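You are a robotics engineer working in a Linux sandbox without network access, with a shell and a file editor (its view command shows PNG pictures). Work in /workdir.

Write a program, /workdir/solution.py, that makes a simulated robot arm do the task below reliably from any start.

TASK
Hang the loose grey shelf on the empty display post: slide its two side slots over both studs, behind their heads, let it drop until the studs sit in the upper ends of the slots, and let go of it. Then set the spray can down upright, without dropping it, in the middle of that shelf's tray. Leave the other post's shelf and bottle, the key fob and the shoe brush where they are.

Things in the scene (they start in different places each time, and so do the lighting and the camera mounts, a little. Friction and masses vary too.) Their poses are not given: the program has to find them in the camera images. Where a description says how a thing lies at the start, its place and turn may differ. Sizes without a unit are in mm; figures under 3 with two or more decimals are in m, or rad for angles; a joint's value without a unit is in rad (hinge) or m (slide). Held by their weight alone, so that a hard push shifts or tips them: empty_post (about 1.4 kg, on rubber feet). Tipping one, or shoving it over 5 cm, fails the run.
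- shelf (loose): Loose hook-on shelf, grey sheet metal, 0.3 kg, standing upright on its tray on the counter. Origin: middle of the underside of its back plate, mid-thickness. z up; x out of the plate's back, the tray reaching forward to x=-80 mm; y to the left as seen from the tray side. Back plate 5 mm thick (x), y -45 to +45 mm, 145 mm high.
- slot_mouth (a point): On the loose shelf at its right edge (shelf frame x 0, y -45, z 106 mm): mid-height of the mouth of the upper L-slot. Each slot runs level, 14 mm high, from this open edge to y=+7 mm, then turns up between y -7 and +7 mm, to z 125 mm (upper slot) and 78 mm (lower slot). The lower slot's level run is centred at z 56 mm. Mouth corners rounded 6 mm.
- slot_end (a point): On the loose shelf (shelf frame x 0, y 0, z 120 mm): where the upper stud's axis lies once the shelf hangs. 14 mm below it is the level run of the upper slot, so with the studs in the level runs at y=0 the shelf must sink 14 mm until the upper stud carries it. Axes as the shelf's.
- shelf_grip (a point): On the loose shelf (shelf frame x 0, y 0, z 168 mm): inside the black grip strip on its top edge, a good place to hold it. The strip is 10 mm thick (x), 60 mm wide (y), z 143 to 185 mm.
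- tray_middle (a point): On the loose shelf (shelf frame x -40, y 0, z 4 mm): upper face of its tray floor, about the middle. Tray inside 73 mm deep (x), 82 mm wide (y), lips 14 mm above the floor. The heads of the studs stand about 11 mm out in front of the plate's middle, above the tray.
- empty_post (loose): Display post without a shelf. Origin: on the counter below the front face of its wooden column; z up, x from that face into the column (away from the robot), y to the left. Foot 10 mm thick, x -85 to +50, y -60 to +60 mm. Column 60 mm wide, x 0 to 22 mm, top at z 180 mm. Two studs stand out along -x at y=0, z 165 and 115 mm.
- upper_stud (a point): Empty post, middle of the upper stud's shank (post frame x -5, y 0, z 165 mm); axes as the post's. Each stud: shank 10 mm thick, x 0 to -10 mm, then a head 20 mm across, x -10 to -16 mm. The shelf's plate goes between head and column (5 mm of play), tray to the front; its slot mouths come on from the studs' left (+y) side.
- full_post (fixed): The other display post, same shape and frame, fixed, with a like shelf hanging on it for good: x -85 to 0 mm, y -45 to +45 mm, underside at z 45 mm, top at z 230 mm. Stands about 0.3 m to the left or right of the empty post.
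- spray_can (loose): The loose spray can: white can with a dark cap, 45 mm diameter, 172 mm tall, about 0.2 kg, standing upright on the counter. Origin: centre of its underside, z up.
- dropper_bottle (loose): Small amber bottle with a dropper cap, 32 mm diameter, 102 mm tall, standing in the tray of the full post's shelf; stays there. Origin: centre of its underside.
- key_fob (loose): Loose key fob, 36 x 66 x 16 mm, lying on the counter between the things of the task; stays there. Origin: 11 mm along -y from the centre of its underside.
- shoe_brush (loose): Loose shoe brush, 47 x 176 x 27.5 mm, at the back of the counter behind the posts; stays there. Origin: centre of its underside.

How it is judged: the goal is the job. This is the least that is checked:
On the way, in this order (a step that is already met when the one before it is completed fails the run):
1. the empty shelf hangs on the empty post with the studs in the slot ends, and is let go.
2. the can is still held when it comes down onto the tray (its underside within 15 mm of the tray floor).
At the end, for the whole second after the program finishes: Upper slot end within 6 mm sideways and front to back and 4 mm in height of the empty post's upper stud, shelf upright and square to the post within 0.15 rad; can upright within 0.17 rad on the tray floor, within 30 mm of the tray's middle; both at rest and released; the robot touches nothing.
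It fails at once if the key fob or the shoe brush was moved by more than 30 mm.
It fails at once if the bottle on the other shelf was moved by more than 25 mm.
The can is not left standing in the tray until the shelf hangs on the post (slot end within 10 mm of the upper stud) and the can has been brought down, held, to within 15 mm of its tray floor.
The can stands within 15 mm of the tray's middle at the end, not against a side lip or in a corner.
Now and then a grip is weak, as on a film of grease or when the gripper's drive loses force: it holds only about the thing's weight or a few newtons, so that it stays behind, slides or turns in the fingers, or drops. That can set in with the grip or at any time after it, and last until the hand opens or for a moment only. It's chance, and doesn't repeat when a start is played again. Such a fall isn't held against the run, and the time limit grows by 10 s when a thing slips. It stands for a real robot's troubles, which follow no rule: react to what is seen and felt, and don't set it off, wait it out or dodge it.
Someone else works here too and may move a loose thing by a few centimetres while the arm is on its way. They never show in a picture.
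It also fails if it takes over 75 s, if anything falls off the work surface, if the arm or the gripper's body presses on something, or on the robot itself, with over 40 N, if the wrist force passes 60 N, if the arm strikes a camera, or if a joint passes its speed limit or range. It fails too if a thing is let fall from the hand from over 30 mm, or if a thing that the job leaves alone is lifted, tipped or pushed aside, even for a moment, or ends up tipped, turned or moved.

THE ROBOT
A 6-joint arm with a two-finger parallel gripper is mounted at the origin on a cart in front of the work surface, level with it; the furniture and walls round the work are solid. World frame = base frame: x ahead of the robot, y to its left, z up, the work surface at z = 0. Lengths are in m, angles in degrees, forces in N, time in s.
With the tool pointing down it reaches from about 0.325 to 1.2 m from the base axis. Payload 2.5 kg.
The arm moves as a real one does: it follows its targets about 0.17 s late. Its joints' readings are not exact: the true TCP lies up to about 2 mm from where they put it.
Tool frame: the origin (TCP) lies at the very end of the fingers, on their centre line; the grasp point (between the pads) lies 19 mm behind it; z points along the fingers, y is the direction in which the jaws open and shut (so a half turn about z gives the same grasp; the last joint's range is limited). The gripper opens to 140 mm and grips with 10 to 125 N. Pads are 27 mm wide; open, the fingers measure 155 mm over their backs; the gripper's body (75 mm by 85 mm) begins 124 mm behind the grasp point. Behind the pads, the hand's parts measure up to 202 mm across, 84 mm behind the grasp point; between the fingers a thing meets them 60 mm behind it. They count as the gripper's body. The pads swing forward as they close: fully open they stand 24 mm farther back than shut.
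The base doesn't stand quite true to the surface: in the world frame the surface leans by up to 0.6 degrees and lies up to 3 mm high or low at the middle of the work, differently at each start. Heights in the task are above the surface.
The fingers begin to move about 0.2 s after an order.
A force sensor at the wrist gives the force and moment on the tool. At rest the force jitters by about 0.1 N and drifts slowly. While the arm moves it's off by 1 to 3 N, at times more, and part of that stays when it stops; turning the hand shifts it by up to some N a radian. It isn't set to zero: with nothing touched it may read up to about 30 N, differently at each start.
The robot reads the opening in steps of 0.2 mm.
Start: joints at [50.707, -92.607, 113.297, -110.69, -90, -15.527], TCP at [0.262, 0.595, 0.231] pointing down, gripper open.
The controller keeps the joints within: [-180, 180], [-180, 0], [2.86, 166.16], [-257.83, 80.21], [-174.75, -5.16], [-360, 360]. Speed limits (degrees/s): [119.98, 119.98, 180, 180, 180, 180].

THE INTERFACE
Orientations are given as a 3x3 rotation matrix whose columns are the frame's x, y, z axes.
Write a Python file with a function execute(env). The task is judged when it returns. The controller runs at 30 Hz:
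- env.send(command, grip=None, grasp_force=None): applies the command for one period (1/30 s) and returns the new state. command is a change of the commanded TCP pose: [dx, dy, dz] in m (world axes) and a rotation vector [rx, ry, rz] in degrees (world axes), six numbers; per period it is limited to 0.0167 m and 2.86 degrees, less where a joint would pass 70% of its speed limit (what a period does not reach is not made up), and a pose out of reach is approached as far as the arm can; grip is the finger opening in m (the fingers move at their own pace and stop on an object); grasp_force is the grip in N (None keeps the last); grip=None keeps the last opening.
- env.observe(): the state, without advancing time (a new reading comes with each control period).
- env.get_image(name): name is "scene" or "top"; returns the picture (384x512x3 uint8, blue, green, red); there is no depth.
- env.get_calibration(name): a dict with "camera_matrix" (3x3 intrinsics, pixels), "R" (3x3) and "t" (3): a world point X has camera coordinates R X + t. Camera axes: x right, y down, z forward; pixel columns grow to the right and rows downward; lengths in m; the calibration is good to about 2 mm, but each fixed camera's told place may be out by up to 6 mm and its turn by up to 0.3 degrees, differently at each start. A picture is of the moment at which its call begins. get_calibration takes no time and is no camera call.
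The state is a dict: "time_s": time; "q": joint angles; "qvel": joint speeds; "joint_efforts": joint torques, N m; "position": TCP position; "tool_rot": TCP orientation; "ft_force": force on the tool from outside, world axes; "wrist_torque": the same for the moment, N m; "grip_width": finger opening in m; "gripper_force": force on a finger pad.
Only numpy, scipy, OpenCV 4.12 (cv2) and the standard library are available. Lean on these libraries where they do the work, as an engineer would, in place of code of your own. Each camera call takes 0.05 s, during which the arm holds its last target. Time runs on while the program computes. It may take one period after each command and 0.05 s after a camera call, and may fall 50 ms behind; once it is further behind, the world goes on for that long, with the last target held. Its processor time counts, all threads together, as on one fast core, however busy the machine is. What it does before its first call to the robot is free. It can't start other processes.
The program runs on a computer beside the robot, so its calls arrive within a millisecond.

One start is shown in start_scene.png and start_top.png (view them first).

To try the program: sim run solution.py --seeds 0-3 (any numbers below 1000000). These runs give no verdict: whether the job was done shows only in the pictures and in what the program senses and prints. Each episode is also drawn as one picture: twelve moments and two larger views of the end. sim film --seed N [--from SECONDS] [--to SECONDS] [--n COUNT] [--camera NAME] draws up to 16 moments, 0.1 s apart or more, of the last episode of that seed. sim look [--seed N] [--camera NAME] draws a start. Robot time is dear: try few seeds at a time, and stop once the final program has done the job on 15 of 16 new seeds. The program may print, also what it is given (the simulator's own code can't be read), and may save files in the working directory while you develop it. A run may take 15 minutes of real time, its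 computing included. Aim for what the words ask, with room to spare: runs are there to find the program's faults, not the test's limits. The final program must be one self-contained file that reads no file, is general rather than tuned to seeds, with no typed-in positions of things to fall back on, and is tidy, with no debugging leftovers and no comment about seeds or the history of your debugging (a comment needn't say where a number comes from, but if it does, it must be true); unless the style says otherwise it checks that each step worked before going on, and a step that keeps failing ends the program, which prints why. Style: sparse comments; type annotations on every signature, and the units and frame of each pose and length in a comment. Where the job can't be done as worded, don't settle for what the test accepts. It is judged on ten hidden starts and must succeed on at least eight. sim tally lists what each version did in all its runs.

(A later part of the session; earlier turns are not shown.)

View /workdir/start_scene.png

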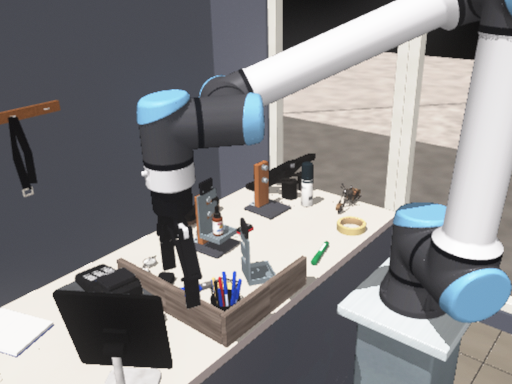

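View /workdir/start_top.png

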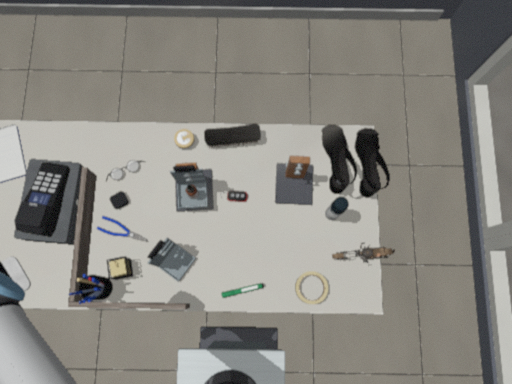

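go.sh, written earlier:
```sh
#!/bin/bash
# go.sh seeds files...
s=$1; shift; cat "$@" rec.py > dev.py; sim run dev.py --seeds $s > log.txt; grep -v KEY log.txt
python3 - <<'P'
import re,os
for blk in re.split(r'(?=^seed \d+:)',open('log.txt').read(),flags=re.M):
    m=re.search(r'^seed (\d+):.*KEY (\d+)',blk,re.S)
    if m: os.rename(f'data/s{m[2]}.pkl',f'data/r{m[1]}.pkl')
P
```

```bash
cd /workdir; python3 - <<'E'
def sub(s,a,b):
    assert s.count(a)==1,(s.count(a),a); return s.replace(a,b)
s=open('p1.py').read()
s=sub(s,"ramp(grey, 0.15, 0.3) * ramp(blue, 0.0, 0.04) * ramp(blue, 0.3, 0.2)","ramp(grey, 0.12, 0.22) * ramp(blue - 0.05 * grey, -0.02, 0.0) * ramp(blue, 0.3, 0.2)\n               ")
s=sub(s,"ramp(blue - 0.05 * grey, -0.02, 0.0)","ramp(blue / (grey + 0.01), 0.0, 0.05)")
s=sub(s,"cv2.Sobel(smooth,","cv2.Sobel(np.sqrt(smooth),")
s=sub(s,"0.03 ** 2","0.015 ** 2")
s=sub(s,"middle > 0.05","middle > 0.035")
s=sub(s,'''    half = opening * 500
    return [box(BLACK, (-15, 15), (half - 1, half + 12), (-75, 0)),
            box(BLACK, (-15, 15), (-half - 12, 1 - half), (-75, 0)),''','''    half, tip = opening * 500, -1000 * pad_setback(opening)
    return [box(BLACK, (-15, 15), (half - 1, half + 12), (-75, tip)),
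            box(BLACK, (-15, 15), (-half - 12, 1 - half), (-75, tip)),''')
s=sub(s,"def hand_model",'''def pad_setback(opening: float) -> float:
    """How far (m) the fingertips stand behind the TCP at an opening (m)."""
    return 0.024 * (opening / 0.14) ** 2


def hand_model''')
s=sub(s,"def wrap(",'''def tilt_of(frame: Array) -> float:
    return float(np.arccos(np.clip(frame[2, 2], -1, 1)))


def about(pivot: Sequence[float], rotvec: Sequence[float]) -> Array:
    return pose(pivot, rotvec) @ inv(pose(pivot))


def wrap(''')
s=sub(s,"def moved(",'''def corners_of(model: Model) -> Array:
    return np.vstack([part.corners for part in model])


def moved(''')
open('p1.py','w').write(s)

s=open('p2.py').read()
s=sub(s,"np.vstack([part.corners for part in model]).mean(0)","corners_of(model).mean(0)")
s=sub(s,'''    def add_standing(self, model: Model, guess: Array) -> Thing:
        nominal = flat_pose(guess[0, 3], guess[1, 3], yaw_of(guess))
''','''    def add_standing(self, model: Model, guess: Array) -> Thing:
        nominal = inv(self.at(self.counter)) @ guess
''')
s=sub(s,'''    def fit(self, thing: Thing, view: View) -> Sighting:
        """Fit only the thing's own pose to the view."""
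        sighting = Sighting(thing, view)
        for reach in (2.5, 2.0, 1.25):
            self.measure(sighting, reach)
            self.solve([sighting], thing.keys[:1])
        return sighting
''','''    def fit(self, thing: Thing, views: Sequence[View], shifts: Sequence[Array] = ()) -> list[Sighting]:
        """Fit only the thing's own pose to the views, in which it first appears shifted (pixels)."""
        sightings = [Sighting(thing, view) for view in views]
        for reach in (2.5, 2.0, 1.25):
            for sighting, shift in zip_longest(sightings, shifts, fillvalue=(0, 0)):
                self.measure(sighting, reach, shift)
            self.solve(sightings, thing.keys[:1])
            shifts = ()
        return sightings
''')
s=s[:s.index('class Setback')]
s+='''class Setback(Exception):
    """A step did not work, and is worth another try."""


class Arm:
    RATE = 30  # Hz
    GRIP_FORCE = 60.0
    TURN_SPEED = 1.35  # rad/s
    LEVER = 0.33  # m, from the wrist sensor down to where a held thing makes contact

    def __init__(self, env: Any) -> None:
        self.env = env
        self.state = env.observe()
        self.target = self.tcp()  # commanded TCP pose
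        self.held_width: float | None = None  # m; set while the grip is being watched
        self.weak_periods = 0
        self.recent = deque([self.wrench()], maxlen=6)
        self.zero = self.wrench()

    def tcp(self) -> Array:
        out = pose(self.state["position"])
        out[:3, :3] = self.state["tool_rot"]
        return out

    def wrench(self) -> Array:
        return np.r_[self.state["ft_force"], self.state["wrist_torque"]]

    def mean_wrench(self, periods: int = 6) -> Array:
        return np.mean(list(self.recent)[-periods:], axis=0)

    def tare(self) -> None:
        self.zero = self.mean_wrench()

    def push(self, periods: int = 2) -> Array:
        """Force on the upright hand since the last tare, world axes; level parts come from the quieter moments."""
        change = self.mean_wrench(periods) - self.zero
        return np.array([-change[4] / self.LEVER, change[3] / self.LEVER, change[2]])

    def step(self, target: Array, grip: float | None = None) -> None:
        shift, turn = target[:3, 3] - self.target[:3, 3], rotvec_of(target @ inv(self.target))
        self.state = self.env.send(np.r_[shift, np.degrees(turn)], grip=grip, grasp_force=self.GRIP_FORCE)
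        self.target = target
        self.recent.append(self.wrench())
        if self.held_width:
            weak = self.state["gripper_force"] < 0.6 * self.GRIP_FORCE
            self.weak_periods = self.weak_periods + 1 if weak else 0
            if self.state["grip_width"] < self.held_width - 0.005 or self.weak_periods > 5:
                self.held_width = None
                raise Setback("the grip gave way")

    def wait(self, seconds: float, grip: float | None = None) -> None:
        for _ in range(round(seconds * self.RATE)):
            self.step(self.target, grip)

    def settle(self) -> None:
        self.wait(0.4)
        error = inv(self.target) @ self.tcp()
        if np.linalg.norm(error[:3, 3]) > 0.005 or np.linalg.norm(rotvec_of(error)) > 0.03:
            self.wait(0.3)
            self.target = self.tcp()
            raise Setback("the arm did not get where it was sent")

    def follow(self, path: Callable[[float], Array], speed: float, grip: float | None = None,
               limit: float = 15.0) -> None:
        """Run smoothly along TCP poses path(0..1), at most at speed (m/s); a force over the limit stops it."""
        stations = np.linspace(0, 1, 21)
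        marks = [path(u) for u in stations]
        paces = [np.hypot(np.linalg.norm(b[:3, 3] - a[:3, 3]) / speed,
                          np.linalg.norm(rotvec_of(b @ inv(a))) / self.TURN_SPEED) for a, b in zip(marks, marks[1:])]
        clock = np.r_[0, np.cumsum(np.array(paces) + 1e-6)]
        cruise, easing = int(clock[-1] * self.RATE) + 1, np.hanning(14 if speed > 0.1 else 9)
        progress = np.cumsum(np.convolve(np.ones(cruise), easing[1:-1]))
        start = self.mean_wrench()[:3]
        for u in np.interp(progress / progress[-1] * clock[-1], clock, stations):
            self.step(path(u), grip)
            if np.linalg.norm(self.mean_wrench(2)[:3] - start) > limit:
                self.draw_back()
                raise Setback("the hand met something on its way")

    def draw_back(self) -> None:
        """Pull the target back to just behind where the arm is."""
        lead = self.target[:3, 3] - self.tcp()[:3, 3]
        length = np.linalg.norm(lead) + 1e-9
        periods = int((length + 0.003) / 0.012) + 1
        for _ in range(periods):
            self.step(pose(-lead / length * (length + 0.003) / periods) @ self.target)

    def move(self, goal: Array, speed: float, limit: float = 15.0) -> None:
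        self.follow(line(self.target, goal), speed, None, limit)

    def shift(self, offset: Array | Sequence[float], speed: float) -> None:
        self.move(pose(offset) @ self.target, speed)

    def feel(self, offset: Array, speed: float, touched: Callable[[], bool], rebound: float = 0.0) -> Array | None:
        """Creep by a world offset. On a touch, stop rebound short of it and give the TCP pose it came at."""
        start, length = self.target, np.linalg.norm(offset) + 1e-9
        for u in np.linspace(0, 1, int(length / speed * self.RATE) + 2)[1:].tolist() + [1.0] * 5:
            self.step(pose(offset * u) @ start)
            if touched():
                here = self.tcp()
                gone = np.dot(here[:3, 3] - start[:3, 3], offset) / length
                self.step(pose(offset * (gone - rebound) / length) @ start)
                return here
        return None

    def close(self, least: float, most: float) -> None:
        """Grip, expecting a width between least and most (m)."""
        self.wait(0.4, grip=0.0)
        for _ in range(10):
            before = self.state["grip_width"]
            self.wait(0.1)
            if abs(self.state["grip_width"] - before) < 0.0003:
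                break
        if not least < self.state["grip_width"] < most:
            raise Setback(f"the fingers closed to {self.state['grip_width'] * 1000:.0f} mm")
        self.held_width, self.weak_periods = self.state["grip_width"], 0

    def open(self, width: float) -> None:
        self.held_width = None
        self.wait(0.55, grip=width)

    def twin(self, goal: Array) -> Array:
        """No turn or a half turn of the tool frame: whichever is nearer and spares the last joint's range."""
        swing = np.arctan2(goal[1, 3], goal[0, 3]) - np.arctan2(self.target[1, 3], self.target[0, 3])

        def cost(flip: Array) -> float:
            turn = rotvec_of(goal @ flip @ inv(self.target))[2]
            return abs(turn) + 10 * max(0.0, abs(np.radians(self.state["q"][5]) + swing - turn) - 3.0)

        return min(pose(), pose(rotvec=(0, 0, np.pi)), key=cost)


def line(start: Array, goal: Array) -> Callable[[float], Array]:
    turn = rotvec_of(inv(start) @ goal)
    return lambda u: pose((goal[:3, 3] - start[:3, 3]) * u) @ start @ pose(rotvec=turn * u)


def route(start: Array, goal: Array, size: Sequence[float],
          obstacles: Array) -> tuple[float, Callable[[float], Array]]:
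    """The clearance and path of a curve between two upright poses that keeps a footprint off obstacles.

    The footprint is a rectangle of half sizes (x, y) centred on the pose; obstacles are world points (x, y).
    The clearance is infinite if the curve comes no nearer to them than its ends do.
    """
    a, b, turn = start[:2, 3], goal[:2, 3], wrap(yaw_of(goal) - yaw_of(start))
    bends = (a + b) / 2 + np.mgrid[-0.21:0.22:0.035, -0.21:0.22:0.035].reshape(2, -1).T
    u = np.linspace(0, 1, 21)[:, None]
    curves = ((1 - u) ** 2 * a + 2 * u * (1 - u) * bends[:, None] + u ** 2 * b) @ (1, 1j)
    strides = abs(np.gradient(curves, axis=1)) + abs(turn) * size[1] / len(u)
    away = (obstacles @ (1, 1j) - curves[..., None]).astype(np.complex64)
    options = []
    for timing in (0, -1, 1):
        local = away * np.exp(-1j * (yaw_of(start) + turn * (u + timing * u * (1 - u)))).astype(np.complex64)
        gaps = np.maximum(abs(local.real) - size[0], abs(local.imag) - size[1]).min(2)
        least = np.where(gaps.min(1) < gaps[0, [0, -1]].min() - 0.001, gaps.min(1), np.inf)
        costs = (strides * (1 + (np.maximum(0.035 - gaps, 0) / 0.008) ** 2)).sum(1) + (least < 0.008)
        best = costs.argmin()
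        options.append((costs[best] + 0.02 * abs(timing), float(least[best]), timing, bends[best]))
    _, clearance, timing, bend = min(options, key=lambda option: option[0])

    def path(s: float) -> Array:
        out = line(start, goal)(s + timing * s * (1 - s))
        out[:2, 3] = (1 - s) ** 2 * a + 2 * s * (1 - s) * bend + s ** 2 * b
        out[2, 3] = start[2, 3] + (goal[2, 3] - start[2, 3]) * s ** 3
        return out

    return clearance, path


def ground_plan(model: Model, where: Array, height: float) -> Array:
    """World points (x, y) round those parts of a thing that reach above a height."""
    points = [np.empty((0, 2))]
    for part in model:
        corners = apply(where, part.corners)
        if corners[:, 2].max() > height:
            hull = corners[ConvexHull(corners[:, :2]).vertices, :2]
            points += [np.linspace(p, q, int(np.linalg.norm(q - p) / 0.03) + 1, endpoint=False)
                       for p, q in zip(hull, np.roll(hull, -1, axis=0))]
    points = np.vstack(points)
    return points[np.unique((points / 0.008).round(), axis=0, return_index=True)[1]]


'''
open('p2.py','w').write(s)
s=open('p1.py').read()
s=sub(s,"from typing","from itertools import product, zip_longest\nfrom typing")
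s=sub(s,"cv2.transform(product, mean) for product in","cv2.transform(pair, mean) for pair in")
s=sub(s,"from scipy.spatial import ConvexHull","from scipy.spatial import ConvexHull, KDTree")
open('p1.py','w').write(s)
E
cat > p3.py <<'E'
# ---------------------------------------------------------------- the job

JAWS_ALONG_X = np.array([[0, 1, 0, 0], [1, 0, 0, 0], [0, 0, -1, 0], [0, 0, 0, 1.0]])  # tool pointing down
PARK = pose((0.33, 0.45, 0.40)) @ JAWS_ALONG_X  # TCP, world frame: out of both cameras' way
CAN_SPOT = HUNG @ pose((-0.041, 0, 0.004), (0, -0.015, 0))  # the can in the sagging tray, post frame
SLIDE_HEIGHT = 0.059  # shelf's underside with the studs in the level runs, post frame
BESIDE = 0.064  # shelf's y with its edge beside the stud heads and before the column, post frame
CARRY_HEIGHT = 0.028  # underside of a carried thing, above the counter
TRAVEL_HEIGHT = 0.265  # TCP or carried underside, above everything on the counter
TRIES = 4


@dataclass
class Load:
    """A thing to be gripped from above, with the jaws along its x axis; lengths in m, in its own frame."""
    name: str
    look: Look
    tips: float  # height of the TCP
    top: float
    thickness: float  # between the pads
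    weight: float  # N
    centre: Sequence[float]  # of its footprint
    size: Sequence[float]  # half sizes (x, y) of its footprint

    @property
    def pivot(self) -> Sequence[float]:
        return 0, 0, self.tips + 0.019


SHELF_LOAD = Load("shelf", SHELF_LOOK, 0.147, 0.185, 0.010, 2.9, (-0.039, 0, 0), (0.042, 0.045))
CAN_LOAD = Load("can", CAN_LOOK, 0.120, 0.172, 0.045, 2.0, (0, 0, 0), (0.023, 0.023))


class Job:
    def __init__(self, env: Any) -> None:
        self.env = env
        self.arm = Arm(env)
        cameras = {}
        for name in ("top", "scene"):
            told = env.get_calibration(name)
            frame = pose(told["t"])
            frame[:3, :3] = told["R"]
            cameras[name] = Camera(np.array(told["camera_matrix"]), frame)
        self.world = World(cameras)
        self.things: dict[str, Thing] = {}
        self.clutter = np.empty((0, 2))  # world points (x, y) at which the counter is not bare
        self.grasp = np.eye(4)  # intended pose of the held thing, tool frame
        self.seen_from: Array | None = None  # TCP pose at the last look at the held thing; None if nothing is held
        self.empty_reading = 0.0  # upward wrist force before the last grip
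        self.can_set_down = False

    def at(self, name: str) -> Array:
        return self.world.at(self.things[name])

    def obstacles(self, name: str, height: float) -> Array:
        """World points (x, y) round the other things, where they reach above a height."""
        return np.vstack([ground_plan(thing.model, self.at(key), height)
                          for key, thing in self.things.items() if key != name])

    # ------------------------------------------------------------ seeing

    def picture(self, camera: str = "scene") -> Picture:
        return Picture(camera, self.env.get_image(camera), self.world.camera(camera))

    def view(self, picture: Picture, name: str | None = None) -> View:
        """The picture, with the hand and whatever stands before the named thing masked."""
        camera = self.world.camera(picture.name)
        hidden = np.zeros(picture.colour.shape[:2], np.uint8)
        if picture.name == "scene":
            silhouette(camera.facing(self.arm.tcp()), hand_model(self.arm.state["grip_width"]), hidden)
            eye = inv(camera.frame)[:2, 3]
            # A post counts as being behind whatever is on it.
            distance = {key: np.linalg.norm(self.at(key)[:2, 3] - eye) + 0.08 * ("post" in key) for key in self.things}
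            for key, thing in self.things.items():
                if name and distance[key] < distance[name]:
                    silhouette(camera.facing(self.at(key)), thing.model, hidden)
        return View(picture, camera, hidden)

    def survey(self) -> None:
        """Find everything from above, then tie the two cameras together."""
        world, top, scene = self.world, self.view(self.picture("top")), self.picture()
        sightings, taken = [], []
        for name, look in (("post", POST_LOOK), ("full post", FULL_POST_LOOK),
                           ("shelf", SHELF_LOOK), ("can", CAN_LOOK)):
            score, found = top.search(look, taken)
            dbg(name, score, found[:2, 3], np.degrees(yaw_of(found)))
            if score < GOOD_MATCH:
                raise Setback(f"the {name} is not to be seen")
            self.things[name] = world.add_standing(look.model, found)
            sightings += world.fit(self.things[name], [top])
            if "post" in name:
                taken.append(apply(found, (-0.02, 0, 0)))
        for name, thing in self.things.items():
            view = self.view(scene, name)
            score, shift = view.match(thing.model, self.at(name), 8)
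            dbg(name, score, shift)
            if score > GOOD_MATCH:
                sightings.append(Sighting(thing, view))
                world.measure(sightings[-1], 2.5, shift)
        world.absorb(sightings)
        self.map_clutter(top.picture)

    def map_clutter(self, top: Picture) -> None:
        camera, (low, high) = self.world.camera("top"), WORK_AREA
        to_move = np.zeros(top.colour.shape[:2], np.uint8)
        for name in ("shelf", "can"):
            silhouette(camera.facing(self.at(name)), self.things[name].model, to_move)
        smooth = cv2.blur(top.colour, (2, 2))
        busy = ((smooth.mean(2) < 0.45) | (np.ptp(smooth, axis=2) > 0.12)) & (to_move == 0)
        grid = np.mgrid[low[0]:high[0]:0.005, low[1]:high[1]:0.005, 0:1].reshape(3, -1).T
        self.clutter = grid[ndimage.map_coordinates(busy, camera.project(grid).T[::-1], order=0), :2]

    def recheck(self, picture: Picture, name: str) -> bool:
        """Follow a standing thing in the scene picture; true if it has moved."""
        world, model, view = self.world, self.things[name].model, self.view(picture, name)
        before = self.at(name)
        yaws = (0,) if model is CAN else np.radians((0, -8, 8, -16, 16, -24, 24, -32, 32))
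        _, found = view.best_match(model, [before @ flat_pose(0, 0, yaw) for yaw in yaws], 20,
                                   world.at(world.counter)[:3, 2])
        thing = world.add_standing(model, found)
        sightings = world.fit(thing, [view])
        score, score_before = (view.match(model, where, 0)[0] for where in (world.at(thing), before))
        change = inv(before) @ world.at(thing)
        distance = np.linalg.norm(change[:3, 3])
        dbg('recheck', name, score, score_before, distance * 1000, np.degrees(yaw_of(change)), sightings[0].support)
        if max(score, score_before) < 0.45:
            raise Setback(f"the {name} is not where it was")
        if score < score_before + 0.03 or (distance < 0.007 and abs(yaw_of(change)) < 0.07):
            return False
        print(f"The {name} has moved by {distance * 1000:.0f} mm.")
        self.things[name] = thing
        world.sightings += sightings
        return True

    def track_held(self, load: Load, picture: Picture) -> None:
        """Estimate how the load sits in the fingers; as the arm knows where those are, this refines the cameras."""
        world, model, last, tcp = self.world, load.look.model, self.things[load.name], self.arm.tcp()
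        first = self.seen_from is None
        carried = np.eye(4) if first else tcp @ inv(self.seen_from)
        held = world.add(model, None, tcp @ self.grasp, (0.0005, 0.02, 0.02, 0.2, 0.004, 0.004), load.pivot)
        key = held.keys[0]

        def slip(values: Params) -> Array:
            """Shift along the pads (y, z) and turn between them since the last look."""
            step = inv(pose(load.pivot)) @ inv(held.where(values)) @ carried @ last.where(values) @ pose(load.pivot)
            return np.r_[step[1:3, 3], step[1, 2]]

        def stays_put(values: Params) -> Array:
            error = slip(values) / ((0.001, 0.0004, 0.003) if first else (0.0005, 0.0005, 0.002))
            return error / (1 + error ** 2 / 4) ** 0.35

        world.values[key][1:4] = slip(world.values) * (1, 1, -1)
        self.things[load.name], self.seen_from = held, tcp
        view, expected = self.view(picture, load.name), world.at(held)
        score, shift = view.match(model, expected, 4 if first else 3)
        rolls = np.radians((0, -4, 4, -8, 8, -13, 13, -19, 19, -26, 26, -34, 34))
        turned = [expected @ about(load.pivot, (roll, 0, 0)) for roll in rolls]
        others = [view.match(model, guess, 14) for guess in turned]
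        best = int(np.argmax([other for other, _ in others]))
        dbg('held', score, shift, others[best], np.degrees(rolls[best]))
        if others[best][0] > score + 0.07:
            world.values[key][3] += rolls[best]
            world.fit(held, [view], [others[best][1]])
            dbg('   slipped', slip(world.values) * 1000)
            raise Setback(f"the {load.name} has moved in the fingers")
        sighting = Sighting(held, view)
        world.measure(sighting, 2.5, shift)
        if sighting.support < 0.3:
            raise Setback(f"the {load.name} is not seen in the fingers")
        world.links.append(((*held.keys, *last.keys), stays_put))
        world.absorb([sighting])
        dbg('   ', sighting.support, world.values[key] * 1000, slip(world.values) * 1000, self.at('post')[:3, 3] * 1000)
        if not first and (abs(slip(world.values)) > (0.008, 0.006, 0.035)).any():
            raise Setback(f"the {load.name} has moved in the fingers")

    def in_hand(self, load: Load) -> Array:
        """TCP pose in the held thing's frame."""
        return inv(self.at(load.name)) @ self.seen_from

    def held_pose(self, load: Load, tcp: Array | None = None) -> Array:
        return (self.arm.tcp() if tcp is None else tcp) @ inv(self.in_hand(load))

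    def relocate(self, load: Load, last: Array) -> None:
        """Find a load that was let go near a pose; it may lean on something or hang askew."""
        world, arm, model = self.world, self.arm, load.look.model
        self.travel(PARK @ arm.twin(PARK), 0.1)
        arm.settle()
        top, picture = self.view(self.picture("top")), self.picture()
        scene = self.view(picture)
        base = flat_pose(last[0, 3], last[1, 3], yaw_of(last), 0.02)
        turns = product((0,) if model is CAN else (-12, 0, 12), (-27, -18, -9, 0, 9, 18, 27), (-9, 0, 9))
        guesses = [base @ flat_pose(0, 0, yaw) @ about((0, 0, 0.08), (roll, pitch, 0))
                   for yaw, roll, pitch in np.radians(list(turns))]
        candidates = sorted((top.best_match(model, [guess], 18) for guess in guesses), key=lambda item: -item[0])[:5]
        candidates.append(top.search(load.look, [apply(self.at("full post"), (-0.02, 0, 0))]))
        fits = []
        for _, guess in candidates:
            thing = world.add(model, None, guess, (0.03, 0.03, 0.03, 0.15, 0.15, 0 if model is CAN else 0.15))
            world.fit(thing, [top, scene], [(0, 0), scene.match(model, guess, 14)[1]])
            world.fit(thing, [top, scene])
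            fits.append((np.mean([view.match(model, world.at(thing), 0)[0] for view in (top, scene)]), thing))
        score, thing = max(fits, key=lambda item: item[0])
        on_post = inv(self.at('post')) @ world.at(thing)
        dbg('relocate', np.array([c[0] for c in candidates]), np.array([f[0] for f in fits]), on_post[:3, 3] * 1000, np.degrees(rotvec_of(on_post)))
        if score < GOOD_MATCH:
            raise Failure(f"the {load.name} is nowhere to be seen upright")
        self.things[load.name] = thing
        self.recheck(picture, "post")

    # ------------------------------------------------------------ handling

    def travel(self, goal: Array, opening: float) -> None:
        """Take the empty hand over everything to a TCP pose."""
        arm = self.arm
        if arm.target[2, 3] < TRAVEL_HEIGHT - 0.04:
            arm.shift((0, 0, TRAVEL_HEIGHT - 0.02 - arm.target[2, 3]), 0.25)
        straight, start = line(arm.target, goal), arm.target[2, 3]
        above = max(goal[2, 3], TRAVEL_HEIGHT - 0.02)

        def path(u: float) -> Array:
            out = straight(min(1.0, u / 0.85))
            out[2, 3] = np.interp(u, (0, 0.1, 0.8, 1), (start, max(start, TRAVEL_HEIGHT), above + 0.01, goal[2, 3]))
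            return out

        arm.follow(path, 0.4, opening)

    def grip_pose(self, load: Load) -> Array:
        """The load's pose; the can's is spun so that the fingers will pass beside the shelf's plate."""
        where = self.at(load.name)
        spin = yaw_of(self.at("post")) + np.pi / 2 - yaw_of(where) if load is CAN_LOAD else 0.0
        return where @ flat_pose(0, 0, spin)

    def opening_for(self, load: Load) -> float:
        """As wide as the neighbours allow, in case the load is moved while the hand comes down."""
        where = self.grip_pose(load)
        points = self.obstacles(load.name, apply(where, (0, 0, load.tips))[2] - 0.01)
        local = abs(apply(inv(where), np.c_[points, np.full(len(points), where[2, 3] + load.tips)]))
        room = local[local[:, 1] < 0.028, 0].min(initial=1.0)
        return float(np.clip(2 * (room - 0.03), load.thickness + 0.025, 0.11))

    def pick(self, load: Load) -> None:
        """Bring the fingers down round the load, following it if it is moved, and grip it."""
        arm, opening = self.arm, self.opening_for(load)
        flip = arm.twin(self.grip_pose(load) @ JAWS_ALONG_X)

        def tcp_at(height: float) -> Array:
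            return self.grip_pose(load) @ pose((0, 0, height)) @ JAWS_ALONG_X @ flip

        hover = load.top + 0.011 - pad_setback(opening)
        self.travel(tcp_at(hover + 0.01), opening)
        for _ in range(TRIES):
            arm.move(tcp_at(hover), 0.1)
            arm.wait(0.3)
            if self.recheck(self.picture(), load.name):
                continue
            arm.tare()
            blocked = arm.feel(arm.target[:3, 2] * 0.019, 0.025, lambda: arm.push(1)[2] > 3.0, rebound=0.005)
            if blocked is None:
                arm.move(tcp_at(load.tips), 0.08, limit=6.0)
            arm.settle()
            lifted = tcp_at(hover)
            if not self.recheck(self.picture(), load.name) and blocked is None:
                break
            arm.move(lifted, 0.15)
        else:
            raise Setback(f"the fingers do not get round the {load.name}")
        self.empty_reading = arm.mean_wrench()[2]
        self.grasp = inv(tcp_at(0) @ pose((0, 0, load.tips))) @ self.grip_pose(load)
        arm.close(load.thickness - 0.006, load.thickness + 0.004)
        self.track_held(load, self.picture())

    def borne(self, load: Load) -> bool:
        """Whether the resting arm feels the load's weight."""
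        return bool(self.empty_reading - self.arm.mean_wrench()[2] > load.weight / 2)

    def put(self, load: Load, where: Array, speed: float, limit: float = 8.0) -> None:
        self.arm.move(where @ self.in_hand(load), speed, limit)

    def upright(self, load: Load, height: float) -> Array:
        """The held load's pose made upright where it is, with its underside at least at a height."""
        where = self.held_pose(load, self.arm.target)
        return flat_pose(where[0, 3], where[1, 3], yaw_of(where), max(where[2, 3], height))

    def lift(self, load: Load, rise: float = CARRY_HEIGHT) -> None:
        self.put(load, pose((0, 0, rise)) @ self.upright(load, -1.0), 0.1, limit=20.0)
        self.arm.settle()
        dbg('weight', self.empty_reading - self.arm.mean_wrench()[2])
        if not self.borne(load):
            raise Setback(f"the {load.name} stayed behind")

    def carry(self, load: Load, goal: Array, short: float = 0.0) -> None:
        """Carry the load low round the other things to a pose, or to short (m) before it."""
        arm, to_tcp = self.arm, inv(pose(load.centre)) @ self.in_hand(load)
        start, end = arm.target @ inv(to_tcp), goal @ pose(load.centre)
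        clearance, path = route(start, end, load.size, self.obstacles(load.name, 0.02))
        dbg('route', clearance)
        if clearance < 0.008:
            for stop in (start, end):
                arm.move(pose((0, 0, TRAVEL_HEIGHT - stop[2, 3])) @ stop @ to_tcp, 0.25)
            arm.move(end @ to_tcp, 0.12, limit=8.0)
        else:
            until = max([0.0] + [u for u in np.linspace(0, 1, 41)
                                 if np.linalg.norm((path(u) - end)[:2, 3]) >= short - 1e-6])
            arm.follow(lambda u: path(u * until) @ to_tcp, 0.15, limit=8.0)
        arm.settle()

    def bring(self, load: Load, place: Array, stops: Sequence[float]) -> None:
        """Carry the load to a pose in the post frame, looking at both of them at each stop (m) short of it."""
        for short in (*stops, *[0.0] * TRIES):
            self.carry(load, self.at("post") @ place, short)
            picture = self.picture()
            self.track_held(load, picture)
            if not self.recheck(picture, "post") and not short:
                return
        raise Setback("the post keeps moving")

    def lower(self, depth: float, speed: float) -> Array | None:
        """Lower the load until something bears it; gives the TCP pose at which that happened."""
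        self.arm.tare()
        return self.arm.feel(np.array((0, 0, -depth)), speed, lambda: self.arm.push()[2] > 1.6)

    def let_go(self, load: Load) -> None:
        arm = self.arm
        arm.wait(0.15)
        arm.open(load.thickness + 0.035)
        self.seen_from = None
        arm.shift(arm.target[:3, 2] * (load.tips - load.top - 0.025), 0.2)
        arm.wait(0.2)

    def bare_spot(self, load: Load, near: Array) -> Array:
        """The nearest upright pose at carrying height with bare counter under the load."""
        taken = KDTree(np.vstack([self.clutter, self.obstacles(load.name, -1.0)]))
        centre = apply(near, load.centre)[:2]
        spots = centre + np.mgrid[-0.3:0.3:0.01, -0.3:0.3:0.01].reshape(2, -1).T
        spots = spots[((spots > WORK_AREA[0] + 0.11) & (spots < WORK_AREA[1] - 0.15)).all(1)]
        crowding = np.maximum(np.hypot(*load.size) + 0.015 - taken.query(spots)[0], 0)
        x, y = spots[np.argmin(np.linalg.norm(spots - centre, axis=1) + 30 * crowding)]
        return flat_pose(x, y, yaw_of(near), CARRY_HEIGHT) @ inv(pose(load.centre))

    def set_aside(self, load: Load) -> None:
        """Stand a badly held load upright, on whatever bears it or else on bare counter."""
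        arm = self.arm
        with suppress(Setback):
            self.track_held(load, self.picture())
        borne = self.borne(load)
        dbg('aside', borne, self.empty_reading - arm.mean_wrench()[2], (inv(self.at('post')) @ self.held_pose(load))[:3, 3] * 1000, np.degrees(tilt_of(self.held_pose(load))))
        if load is SHELF_LOAD and self.on_studs(self.held_pose(load)):
            self.level_on_studs()
            if self.shelf_on_post()[1] > 0.004:
                self.put_shelf_at((-0.005, 0, SLIDE_HEIGHT), 0.03)
            return
        self.put(load, self.upright(load, 0.0), 0.08, limit=15.0)
        if borne:
            if load is CAN_LOAD and self.over_tray(self.held_pose(load)):
                self.put(load, self.at("post") @ pose((-0.125, 0, 0.08)) @ self.can_spin(), 0.1)
            self.carry(load, self.bare_spot(load, self.upright(load, 0.0)))
            self.lower(CARRY_HEIGHT + 0.015, 0.018)

    def recover(self, load: Load) -> None:
        """Get the hand free of the load and find it again."""
        arm = self.arm
        arm.held_width = None
        with suppress(Setback):
            arm.settle()
            if self.seen_from is not None and arm.state["grip_width"] > load.thickness - 0.006:
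                self.set_aside(load)
        last = self.at(load.name) if self.seen_from is None else self.held_pose(load)
        self.let_go(load)
        self.relocate(load, last)

    # ------------------------------------------------------------ the shelf

    def shelf_on_post(self, tcp: Array | None = None) -> Array:
        """Position of the held shelf in the post frame."""
        return (inv(self.at("post")) @ self.held_pose(SHELF_LOAD, tcp))[:3, 3]

    def put_shelf_at(self, position: Sequence[float], speed: float) -> None:
        """Position in the post frame."""
        self.put(SHELF_LOAD, self.at("post") @ pose(position), speed)

    def stud_in(self, shelf: Array) -> Array:
        """The upper stud's position in the frame of a shelf at this pose."""
        return apply(inv(shelf) @ self.at("post"), (-0.005, 0, 0.165))

    def on_studs(self, shelf: Array) -> bool:
        x, y, z = self.stud_in(shelf)
        return bool(abs(x) < 0.009 and -0.048 < y < 0.012 and 0.092 < z < 0.13)

    def level_on_studs(self) -> None:
        """Turn the held shelf upright about the upper stud, with the studs in the level runs."""
        y = -self.stud_in(self.held_pose(SHELF_LOAD))[1]
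        self.put(SHELF_LOAD, self.at("post") @ pose((-0.005, max(y, 0.0), SLIDE_HEIGHT)), 0.02, limit=20.0)
        self.arm.settle()

    def touch_column(self) -> None:
        """Find the column's face with the shelf's plate."""
        arm, post, axes = self.arm, self.things["post"], self.at("post")[:3, :3]
        self.put_shelf_at((-0.010, BESIDE, SLIDE_HEIGHT), 0.05)
        arm.settle()
        arm.tare()
        touch = arm.feel(axes @ (0.016, 0, 0), 0.01, lambda: arm.push(1) @ axes[:, 0] < -0.8, rebound=0.0025)
        if touch is None:
            raise Setback("the shelf did not meet the column")
        dbg('touch', self.shelf_on_post(touch) * 1000)
        arm.wait(0.3)
        self.track_held(SHELF_LOAD, self.picture())
        held, back = self.things["shelf"], touch @ inv(self.seen_from)

        def gap(values: Params) -> Array:
            return apply(inv(post.where(values)) @ back @ held.where(values), (0.0025, -0.04, 0.09))[:1] / 0.0004

        self.world.links.append(((*held.keys, *post.keys), gap))
        self.world.solve_all()
        self.put_shelf_at((-0.005, BESIDE - 0.002, SLIDE_HEIGHT), 0.05)
        arm.wait(0.3)

    def slide_on(self) -> None:
        """Slide the slots over the studs until these meet the far wall, giving way where they rub."""
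        arm, axes = self.arm, self.at("post")[:3, :3]
        arm.tare()

        def blocked() -> bool:
            return bool((abs(arm.push() @ axes) > (2.0, 1.2, 4.5)).any())

        def slide_to(y: float, speed: float) -> Array | None:
            distance = self.shelf_on_post(arm.target)[1] - y
            return arm.feel(axes[:, 1] * -distance, speed, blocked, 0.0022) if distance > 0.001 else None

        for _ in range(8):
            touch = slide_to(0.005, 0.025)
            if touch is None:
                touch = slide_to(-0.012, 0.009)
            if touch is None:
                raise Setback("the studs did not meet the ends of the level runs")
            force = arm.push() @ axes
            dbg('slide', self.shelf_on_post(touch) * 1000, force)
            arm.wait(0.3)
            if self.shelf_on_post(touch)[1] < 0.004 and force[1] > 0.8:
                return
            give = force * (1, 0, 1)
            arm.shift(axes @ (0.0012 * give / (np.linalg.norm(give) + 1e-9)), 0.02)
            arm.wait(0.2)
        raise Setback("the shelf jams on the studs")

    def hangs(self, shelf: Array) -> bool:
        return bool((abs(self.stud_in(shelf) - (0, 0, 0.12)) < (0.006, 0.005, 0.0035)).all()
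                    and np.linalg.norm(rotvec_of(inv(self.at("post")) @ shelf)) < 0.1)

    def confirm_hung(self) -> None:
        world, view = self.world, self.view(self.picture())
        shelf = world.add(SHELF, self.things["post"], HUNG, (0.001, 0.005, 0.01, 0.03, 0.02, 0.02), (0, 0, 0.12))
        (sighting,) = world.fit(shelf, [view], [view.match(SHELF, world.at(shelf), 6)[1]])
        self.things["shelf"] = shelf
        dbg('hung', sighting.support, world.values[shelf.keys[0]] * 1000)
        if sighting.support < 0.5 or not self.hangs(world.at(shelf)):
            raise Setback("the shelf is not seen hanging in its place")

    def hang_shelf(self) -> None:
        if self.hangs(self.at("shelf")):
            return
        self.pick(SHELF_LOAD)
        if self.on_studs(self.held_pose(SHELF_LOAD)):
            self.level_on_studs()
        else:
            x, y, z = self.shelf_on_post()
            if x > -0.03 and abs(y) < BESIDE:
                self.arm.shift(self.at("post")[:3, :3] @ (0, BESIDE + 0.01 - y, 0.003), 0.05)
            self.lift(SHELF_LOAD)
            self.bring(SHELF_LOAD, pose((-0.028, BESIDE + 0.004, SLIDE_HEIGHT)), (0.07,))
            self.touch_column()
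        self.slide_on()
        height = self.arm.target[2, 3]
        touch = self.lower(0.021, 0.011)
        dbg('sink', touch is not None and (height - touch[2, 3]) * 1000)
        if touch is None or height - touch[2, 3] < 0.009:
            raise Setback("the studs did not take the shelf at the slots' upper ends")
        self.let_go(SHELF_LOAD)
        self.confirm_hung()

    # ------------------------------------------------------------ the can

    @staticmethod
    def can_spin() -> Array:
        return flat_pose(0, 0, np.pi / 2)

    def over_tray(self, can: Array) -> bool:
        x, y, z = (inv(self.at("post")) @ can)[:3, 3]
        return bool(-0.11 < x < 0 and abs(y) < 0.065 and z > 0.03)

    def stands_in_tray(self, can: Array) -> bool:
        offset = inv(self.at("post") @ CAN_SPOT) @ can
        return bool(np.hypot(*offset[:2, 3]) < 0.011 and abs(offset[2, 3]) < 0.007 and tilt_of(offset) < 0.1)

    def confirm_can(self) -> None:
        world, view = self.world, self.view(self.picture())
        can = world.add(CAN, self.things["post"], CAN_SPOT, (0.008, 0.008, 0.002, 0.03, 0.03, 0))
        (sighting,) = world.fit(can, [view], [view.match(CAN, world.at(can), 8)[1]])
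        self.things["can"] = can
        dbg('end', sighting.support, view.match(CAN, world.at(can), 0)[0], world.values[can.keys[0]] * 1000)
        if view.match(CAN, world.at(can), 0)[0] < 0.5 or not self.stands_in_tray(world.at(can)):
            raise Setback("the can is not seen standing in the tray's middle")

    def place_can(self) -> None:
        if self.can_set_down and self.stands_in_tray(self.at("can")):
            return
        self.can_set_down = False
        self.pick(CAN_LOAD)
        on_tray = self.over_tray(self.held_pose(CAN_LOAD))
        self.lift(CAN_LOAD)
        if not on_tray:
            self.bring(CAN_LOAD, pose((-0.135, 0, CARRY_HEIGHT)) @ self.can_spin(), ())
            self.put(CAN_LOAD, self.at("post") @ pose((-0.12, 0, 0.078)) @ self.can_spin(), 0.15)
        self.put(CAN_LOAD, self.at("post") @ pose((0, 0, 0.027)) @ CAN_SPOT @ self.can_spin(), 0.12)
        self.arm.settle()
        self.track_held(CAN_LOAD, self.picture())
        self.put(CAN_LOAD, self.at("post") @ pose((0, 0, 0.024)) @ CAN_SPOT @ self.can_spin(), 0.05)
        self.arm.wait(0.3)
        touch = self.lower(0.034, 0.013)
        if touch is None or not self.stands_in_tray(self.held_pose(CAN_LOAD, touch)):
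            raise Setback("the can did not come down on the tray's floor")
        dbg('down', (inv(self.at('post') @ CAN_SPOT) @ self.held_pose(CAN_LOAD, touch))[:3, 3] * 1000)
        self.can_set_down = True
        self.let_go(CAN_LOAD)
        self.confirm_can()

    # ------------------------------------------------------------ all of it

    def persist(self, step: Callable[[], None], load: Load | None = None) -> None:
        reason = None
        for _ in range(TRIES):
            try:
                if reason and load:
                    self.recover(load)
                return step()
            except Setback as setback:
                reason = setback
                print(f"At {self.arm.state['time_s']:.1f} s, {reason}.")
        raise Failure(f"after {TRIES} tries, {reason}")

    def run(self) -> None:
        self.persist(self.survey)
        self.persist(self.hang_shelf, SHELF_LOAD)
        del self.things["shelf"]
        self.things["post"] = replace(self.things["post"], model=FULL_POST)
        self.persist(self.place_can, CAN_LOAD)


def execute(env: Any) -> None:
    try:
        Job(env).run()
    except Failure as failure:
        print(f"Giving up: {failure}.")
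    else:
        print("The shelf hangs on the post and the can stands in its tray.")
E
python3 - <<'E'
s=open('p3.py').read()
s=s.replace("self.grasp = inv(tcp_at(0) @ pose((0, 0, load.tips))) @ self.grip_pose(load)","self.grasp = inv(tcp_at(load.tips)) @ self.grip_pose(load)")
open('p3.py','w').write(s)
s=open('p1.py').read()
s=s.replace("from dataclasses import dataclass, field","from contextlib import suppress\nfrom dataclasses import dataclass, field, replace")
open('p1.py','w').write(s)
s=open('rec.py').read()
s=s.replace("class _Rec:",'''def dbg(*a):
    np.set_printoptions(precision=2, suppress=True, linewidth=200)
    print(f"[{LOG['st'][-1][2]['time_s'] if LOG['st'] else 0:.1f}]", *[round(float(x), 2) if isinstance(x, (float, np.floating)) else x for x in a])
class _Rec:''')
open('rec.py','w').write(s)
E
./go.sh 4-5 p1.py p2.py p3.py; ./go.sh 7 p1.py p2.py p3.py
```

```text
seed 4: ran (39.64 s, 1.72 s of it while the program computed)
  peaks (forces smoothed over 0.04 s; joint_speed as a share of its limit): {'wrist_N': 7.95, 'joint_speed': 0.4}
  printed:
    [0.0] post 0.78 [0.69 0.15] -7.0
    [0.0] full post 0.78 [ 0.67 -0.18] -7.0
    [0.0] shelf 0.86 [0.44 0.18] 170.0
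    [0.0] can 0.87 [ 0.5  -0.23] 0.0
    [0.0] post 0.3 [-2 -1]
    [0.0] full post 0.7 [-2 -2]
    [0.0] shelf 0.84 [-2 -1]
    [0.0] can 0.66 [-2 -2]
    [3.2] recheck shelf 0.83 0.82 0.48 0.48 0.93
    [5.0] recheck shelf 0.84 0.83 0.47 0.49 0.93
    [5.8] held 0.8 [0 1] (0.7980671525001526, array([0, 1])) 0.0
    [5.8]     0.94 [ 0.06  0.62 -0.5   0.67 -1.49 -0.21] [-0.19  0.01  0.17] [691.66 148.32  -0.6 ]
    [6.8] weight 2.89
    [6.8] route inf
    [8.8] held 0.78 [0 1] (0.787971019744873, array([1, 3])) 4.0
    [8.8]     0.7 [-0.08 -0.16 -0.92 -0.75 -1.14  0.2 ] [ 0.14  0.3  -0.38] [692.29 148.54  -0.54]
    [8.8] recheck post 0.78 0.77 1.96 0.03 0.92
    [8.8] route inf
    [11.5] held 0.76 [0 1] (0.7568751573562622, array([0, 1])) 0.0
    [11.5]     0.86 [-0.16  0.76 -2.41  0.48  0.47 -0.33] [-0.07  0.35  0.09] [692.94 147.32  -0.76]
    [11.5] recheck post 0.79 0.77 1.96 -0.02 0.95
    [13.7] touch [-2.78 63.95 58.66]
    [14.0] held 0.79 [0 0] (0.786905825138092, array([0, 0])) 0.0
    [14.0]     0.95 [-0.07  0.75 -3.38  0.32  0.22 -0.33] [-0.06  0.13  0.04] [692.72 147.63  -0.65]
    [18.4] slide [-5.28 -2.72 58.72] [ 0.15  2.56 -0.64]
    [20.1] sink 12.98
    [21.6] hung 0.89 [-0.06 -0.34  0.83  0.54 -9.98 -1.89]
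    [24.4] recheck can 0.59 0.57 3.23 0.0 0.79
    [26.4] recheck can 0.6 0.59 3.83 0.0 0.82
    [27.0] held 0.75 [-1 -1] (0.771653950214386, array([1, 0])) -4.0
    [27.0]     0.93 [ 0.06 -0.66 -0.29  0.15 -0.12  0.  ] [ 0.45 -0.04 -0.21] [692.85 147.42  -0.81]
    [28.0] weight 1.95
    [28.0] route inf
    [31.6] held 0.72 [ 0 -1] (0.7202573418617249, array([ 0, -1])) 0.0
    [31.6]     0.84 [-0.07 -0.66  0.02  0.42  0.65 -0.01] [ 0.   -0.08  0.05] [692.82 147.48  -0.85]
    [31.6] recheck post 0.81 0.8 0.98 0.0 0.91
    [33.9] held 0.69 [ 0 -1] (0.6950912475585938, array([-1,  0])) 4.0
    [33.9]     0.81 [-0.06 -0.56  0.16  0.87  0.48  0.02] [-0.03 -0.03  0.1 ] [692.8  147.52  -0.88]
    [36.7] down [-0.16  0.09 -0.33]
    [38.3] end 0.63 0.55 [-1.18  0.92 -0.15  0.71 -5.6   0.  ]
    The shelf hangs on the post and the can stands in its tray.
seed 5: ran (36.3 s, 1.85 s of it while the program computed)
  peaks (forces smoothed over 0.04 s; joint_speed as a share of its limit): {'wrist_N': 7.33, 'joint_speed': 0.39}
  printed:
    [0.0] post 0.82 [ 0.64 -0.15] -7.0
    [0.0] full post 0.74 [0.67 0.19] -14.0
    [0.0] shelf 0.78 [0.5  0.05] 10.0
    [0.0] can 0.88 [ 0.46 -0.09] 0.0
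    [0.0] post 0.73 [-3 -1]
    [0.0] full post 0.2 [-3 -1]
    [0.0] shelf 0.79 [-3  0]
    [0.0] can 0.74 [-2 -1]
    [3.5] recheck shelf 0.74 0.74 0.22 0.03 0.84
    [5.3] recheck shelf 0.74 0.74 0.22 -0.03 0.84
    [6.2] held 0.74 [ 0 -1] (0.763096809387207, array([ 1, -1])) 4.0
    [6.2]     0.82 [ 0.01  0.27 -0.17  1.04 -0.06 -0.68] [-0.06  0.01  0.42] [ 636.86 -144.61   -0.57]
    [7.2] weight 2.5
    [7.2] route inf
    [8.8] held 0.74 [ 0 -1] (0.7461240887641907, array([ 1, -1])) 4.0
    [8.8]     0.82 [ 0.02  0.8  -0.2   1.67 -0.33 -0.75] [-0.07  0.06  0.19] [ 636.76 -144.24   -0.56]
    [8.8] recheck post 0.76 0.73 1.01 -0.13 0.84
    [8.8] route inf
    [10.3] held 0.7 [0 0] (0.703456699848175, array([0, 0])) 0.0
    [10.3]     0.77 [ 0.05  1.04 -0.27  2.96 -0.57 -0.58] [-0.09  0.05  0.3 ] [ 636.76 -144.16   -0.63]
    [10.3] recheck post 0.74 0.73 0.66 1.43 0.92
    [12.6] touch [-1.75 64.05 58.72]
    [12.8] held 0.7 [0 0] (0.6966687440872192, array([0, 0])) 0.0
    [12.8]     0.77 [ 0.02  1.15 -0.2   4.02 -0.64 -0.33] [-0.01 -0.03  0.15] [ 636.79 -144.     -0.69]
    [17.2] slide [-5.24 -2.91 58.71] [0.05 2.82 0.23]
    [19.1] sink 14.95
    [20.7] hung 0.69 [ 0.05  0.49 -0.02  8.73 -5.72 -0.44]
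    [23.2] recheck can 0.69 0.69 1.05 0.0 0.87
    [25.1] recheck can 0.73 0.72 1.57 0.0 0.94
    [25.8] held 0.8 [ 0 -1] (0.8095349669456482, array([1, 0])) -4.0
    [25.8]     0.97 [ 0.01 -0.13 -0.19  0.46  0.1  -0.01] [ 0.21 -0.03 -0.02] [ 637.22 -145.     -0.87]
    [26.9] weight 2.32
    [26.9] route inf
    [28.1] held 0.72 [ 0 -1] (0.7371871471405029, array([-1, -1])) 4.0
    [28.1]     0.95 [ 0.01 -0.45 -0.08  0.54  0.3   0.01] [ 0.08 -0.08 -0.04] [ 637.22 -144.86   -0.89]
    [28.1] recheck post 0.74 0.74 0.45 0.57 0.81
    [30.4] held 0.72 [ 0 -1] (0.720458984375, array([ 0, -1])) 0.0
    [30.4]     0.88 [ 0.05 -0.48 -0.14  0.61 -0.05  0.  ] [ 0.04  0.02 -0.02] [ 637.2  -145.06   -0.9 ]
    [33.3] down [-0.16 -0.06 -1.17]
    [35.0] end 0.69 0.63 [-5.    3.32 -0.72 -1.62 -4.7   0.  ]
    The shelf hangs on the post and the can stands in its tray.
seed 4 drawn, picture: /workdir/pics/film_21_4.png
seed 5 drawn, picture: /workdir/pics/film_21_5.png
2 run
seed 7: ran (64.25 s, 2.33 s of it while the program computed)
  peaks (forces smoothed over 0.04 s; joint_speed as a share of its limit): {'wrist_N': 5.93, 'joint_speed': 0.49}
  printed:
    [0.0] post 0.81 [ 0.65 -0.15] -7.0
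    [0.0] full post 0.78 [0.66 0.17] 7.0
    [0.0] shelf 0.8 [ 0.47 -0.03] 30.0
    [0.0] can 0.86 [ 0.44 -0.18] 0.0
    [0.0] post 0.77 [2 1]
    [0.0] full post 0.76 [2 1]
    [0.0] shelf 0.79 [1 2]
    [0.0] can 0.71 [2 2]
    [4.1] recheck shelf 0.71 0.76 7.78 9.36 0.69
    [5.9] recheck shelf 0.72 0.76 7.79 9.39 0.68
    [6.7] held 0.77 [1 0] (0.8027792572975159, array([ 1, -2])) 4.0
    [6.7]     0.93 [-0.05  0.35 -0.32  0.78  0.26 -0.05] [-0.13  0.04  0.31] [ 651.9  -143.38   -0.41]
    [7.8] weight 3.16
    [7.8] route inf
    [9.2] held 0.62 [0 0] (0.6826243996620178, array([1, 0])) 4.0
    [9.2]     0.74 [-0.04  0.42 -0.7   0.2   0.18 -0.99] [-0.1   0.2   0.06] [ 652.37 -143.82   -0.39]
    [9.2] recheck post 0.87 0.82 2.8 -1.59 0.81
    [9.2] route inf
    [10.9] held 0.71 [0 0] (0.7112579941749573, array([0, 0])) 0.0
    [10.9]     0.88 [-0.12 -1.31 -1.72  1.07 -0.46 -0.45] [-0.08  0.34  0.37] [ 653.62 -146.01   -0.51]
    [10.9] recheck post 0.76 0.74 0.74 0.01 0.95
    [12.9] touch [-4.49 64.1  58.66]
    [13.2] held 0.7 [0 0] (0.7021450996398926, array([0, 0])) 0.0
    [13.2]     0.87 [-0.02 -1.15 -2.26  2.09 -0.49 -0.74] [-0.1   0.17  0.27] [ 653.68 -146.08   -0.52]
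    [17.5] slide [-5.36 -2.82 58.63] [0.07 3.45 0.07]
    [19.2] sink 13.64
    [20.8] hung 0.77 [-0.03 -0.57  0.04 24.89 -4.11 -7.45]
    [23.3] recheck can 0.62 0.55 63.01 0.0 0.58
    The can has moved by 63 mm.
    [24.5] recheck can 0.57 0.51 62.44 -0.0 0.82
    The can has moved by 62 mm.
    [25.7] recheck can 0.62 0.55 62.44 0.0 0.58
    The can has moved by 62 mm.
    [26.9] recheck can 0.57 0.51 62.52 -0.0 0.82
    The can has moved by 63 mm.
    At 26.9 s, the fingers do not get round the can.
    [31.8] relocate [0.86 0.84 0.72 0.71 0.7  0.86] [0.77 0.71 0.68 0.77 0.7  0.77] [-200.23  -64.45    0.75] [-0.16 -0.2   6.79]
    [31.8] recheck post 0.74 0.74 0.57 -1.26 0.75
    [35.2] recheck can 0.62 0.55 62.17 -0.0 0.58
    The can has moved by 62 mm.
    [36.4] recheck can 0.57 0.51 62.34 -0.0 0.8
    The can has moved by 62 mm.
    [37.6] recheck can 0.63 0.55 62.34 -0.0 0.58
    The can has moved by 62 mm.
    [38.8] recheck can 0.57 0.51 62.29 -0.0 0.81
    The can has moved by 62 mm.
    At 38.8 s, the fingers do not get round the can.
    [43.7] relocate [0.85 0.84 0.72 0.71 0.69 0.86] [0.78 0.7  0.72 0.78 0.72 0.78] [-200.16  -64.5     0.76] [-0.22 -0.27  6.79]
    [43.7] recheck post 0.74 0.74 0.53 -1.31 0.76
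    [47.4] recheck can 0.62 0.55 62.33 -0.0 0.58
    The can has moved by 62 mm.
    [48.5] recheck can 0.57 0.51 62.48 -0.0 0.8
    The can has moved by 62 mm.
    [49.7] recheck can 0.62 0.55 62.54 -0.0 0.58
    The can has moved by 63 mm.
    [50.9] recheck can 0.57 0.52 62.44 0.0 0.8
    The can has moved by 62 mm.
    At 50.9 s, the fingers do not get round the can.
    [55.8] relocate [0.85 0.85 0.72 0.71 0.69 0.86] [0.78 0.7  0.72 0.71 0.71 0.78] [-200.24  -64.42    0.83] [-0.18 -0.24  6.79]
    [55.8] recheck post 0.74 0.74 0.53 -1.17 0.75
    [59.4] recheck can 0.62 0.55 62.03 -0.0 0.58
    The can has moved by 62 mm.
    [60.5] recheck can 0.57 0.51 62.28 -0.0 0.8
    The can has moved by 62 mm.
    [61.7] recheck can 0.62 0.55 62.53 -0.0 0.58
    The can has moved by 63 mm.
    [62.9] recheck can 0.57 0.51 62.43 -0.0 0.8
    The can has moved by 62 mm.
    At 62.9 s, the fingers do not get round the can.
    Giving up: after 4 tries, the fingers do not get round the can.
seed 7 drawn, picture: /workdir/pics/film_22_7.png
1 run
```

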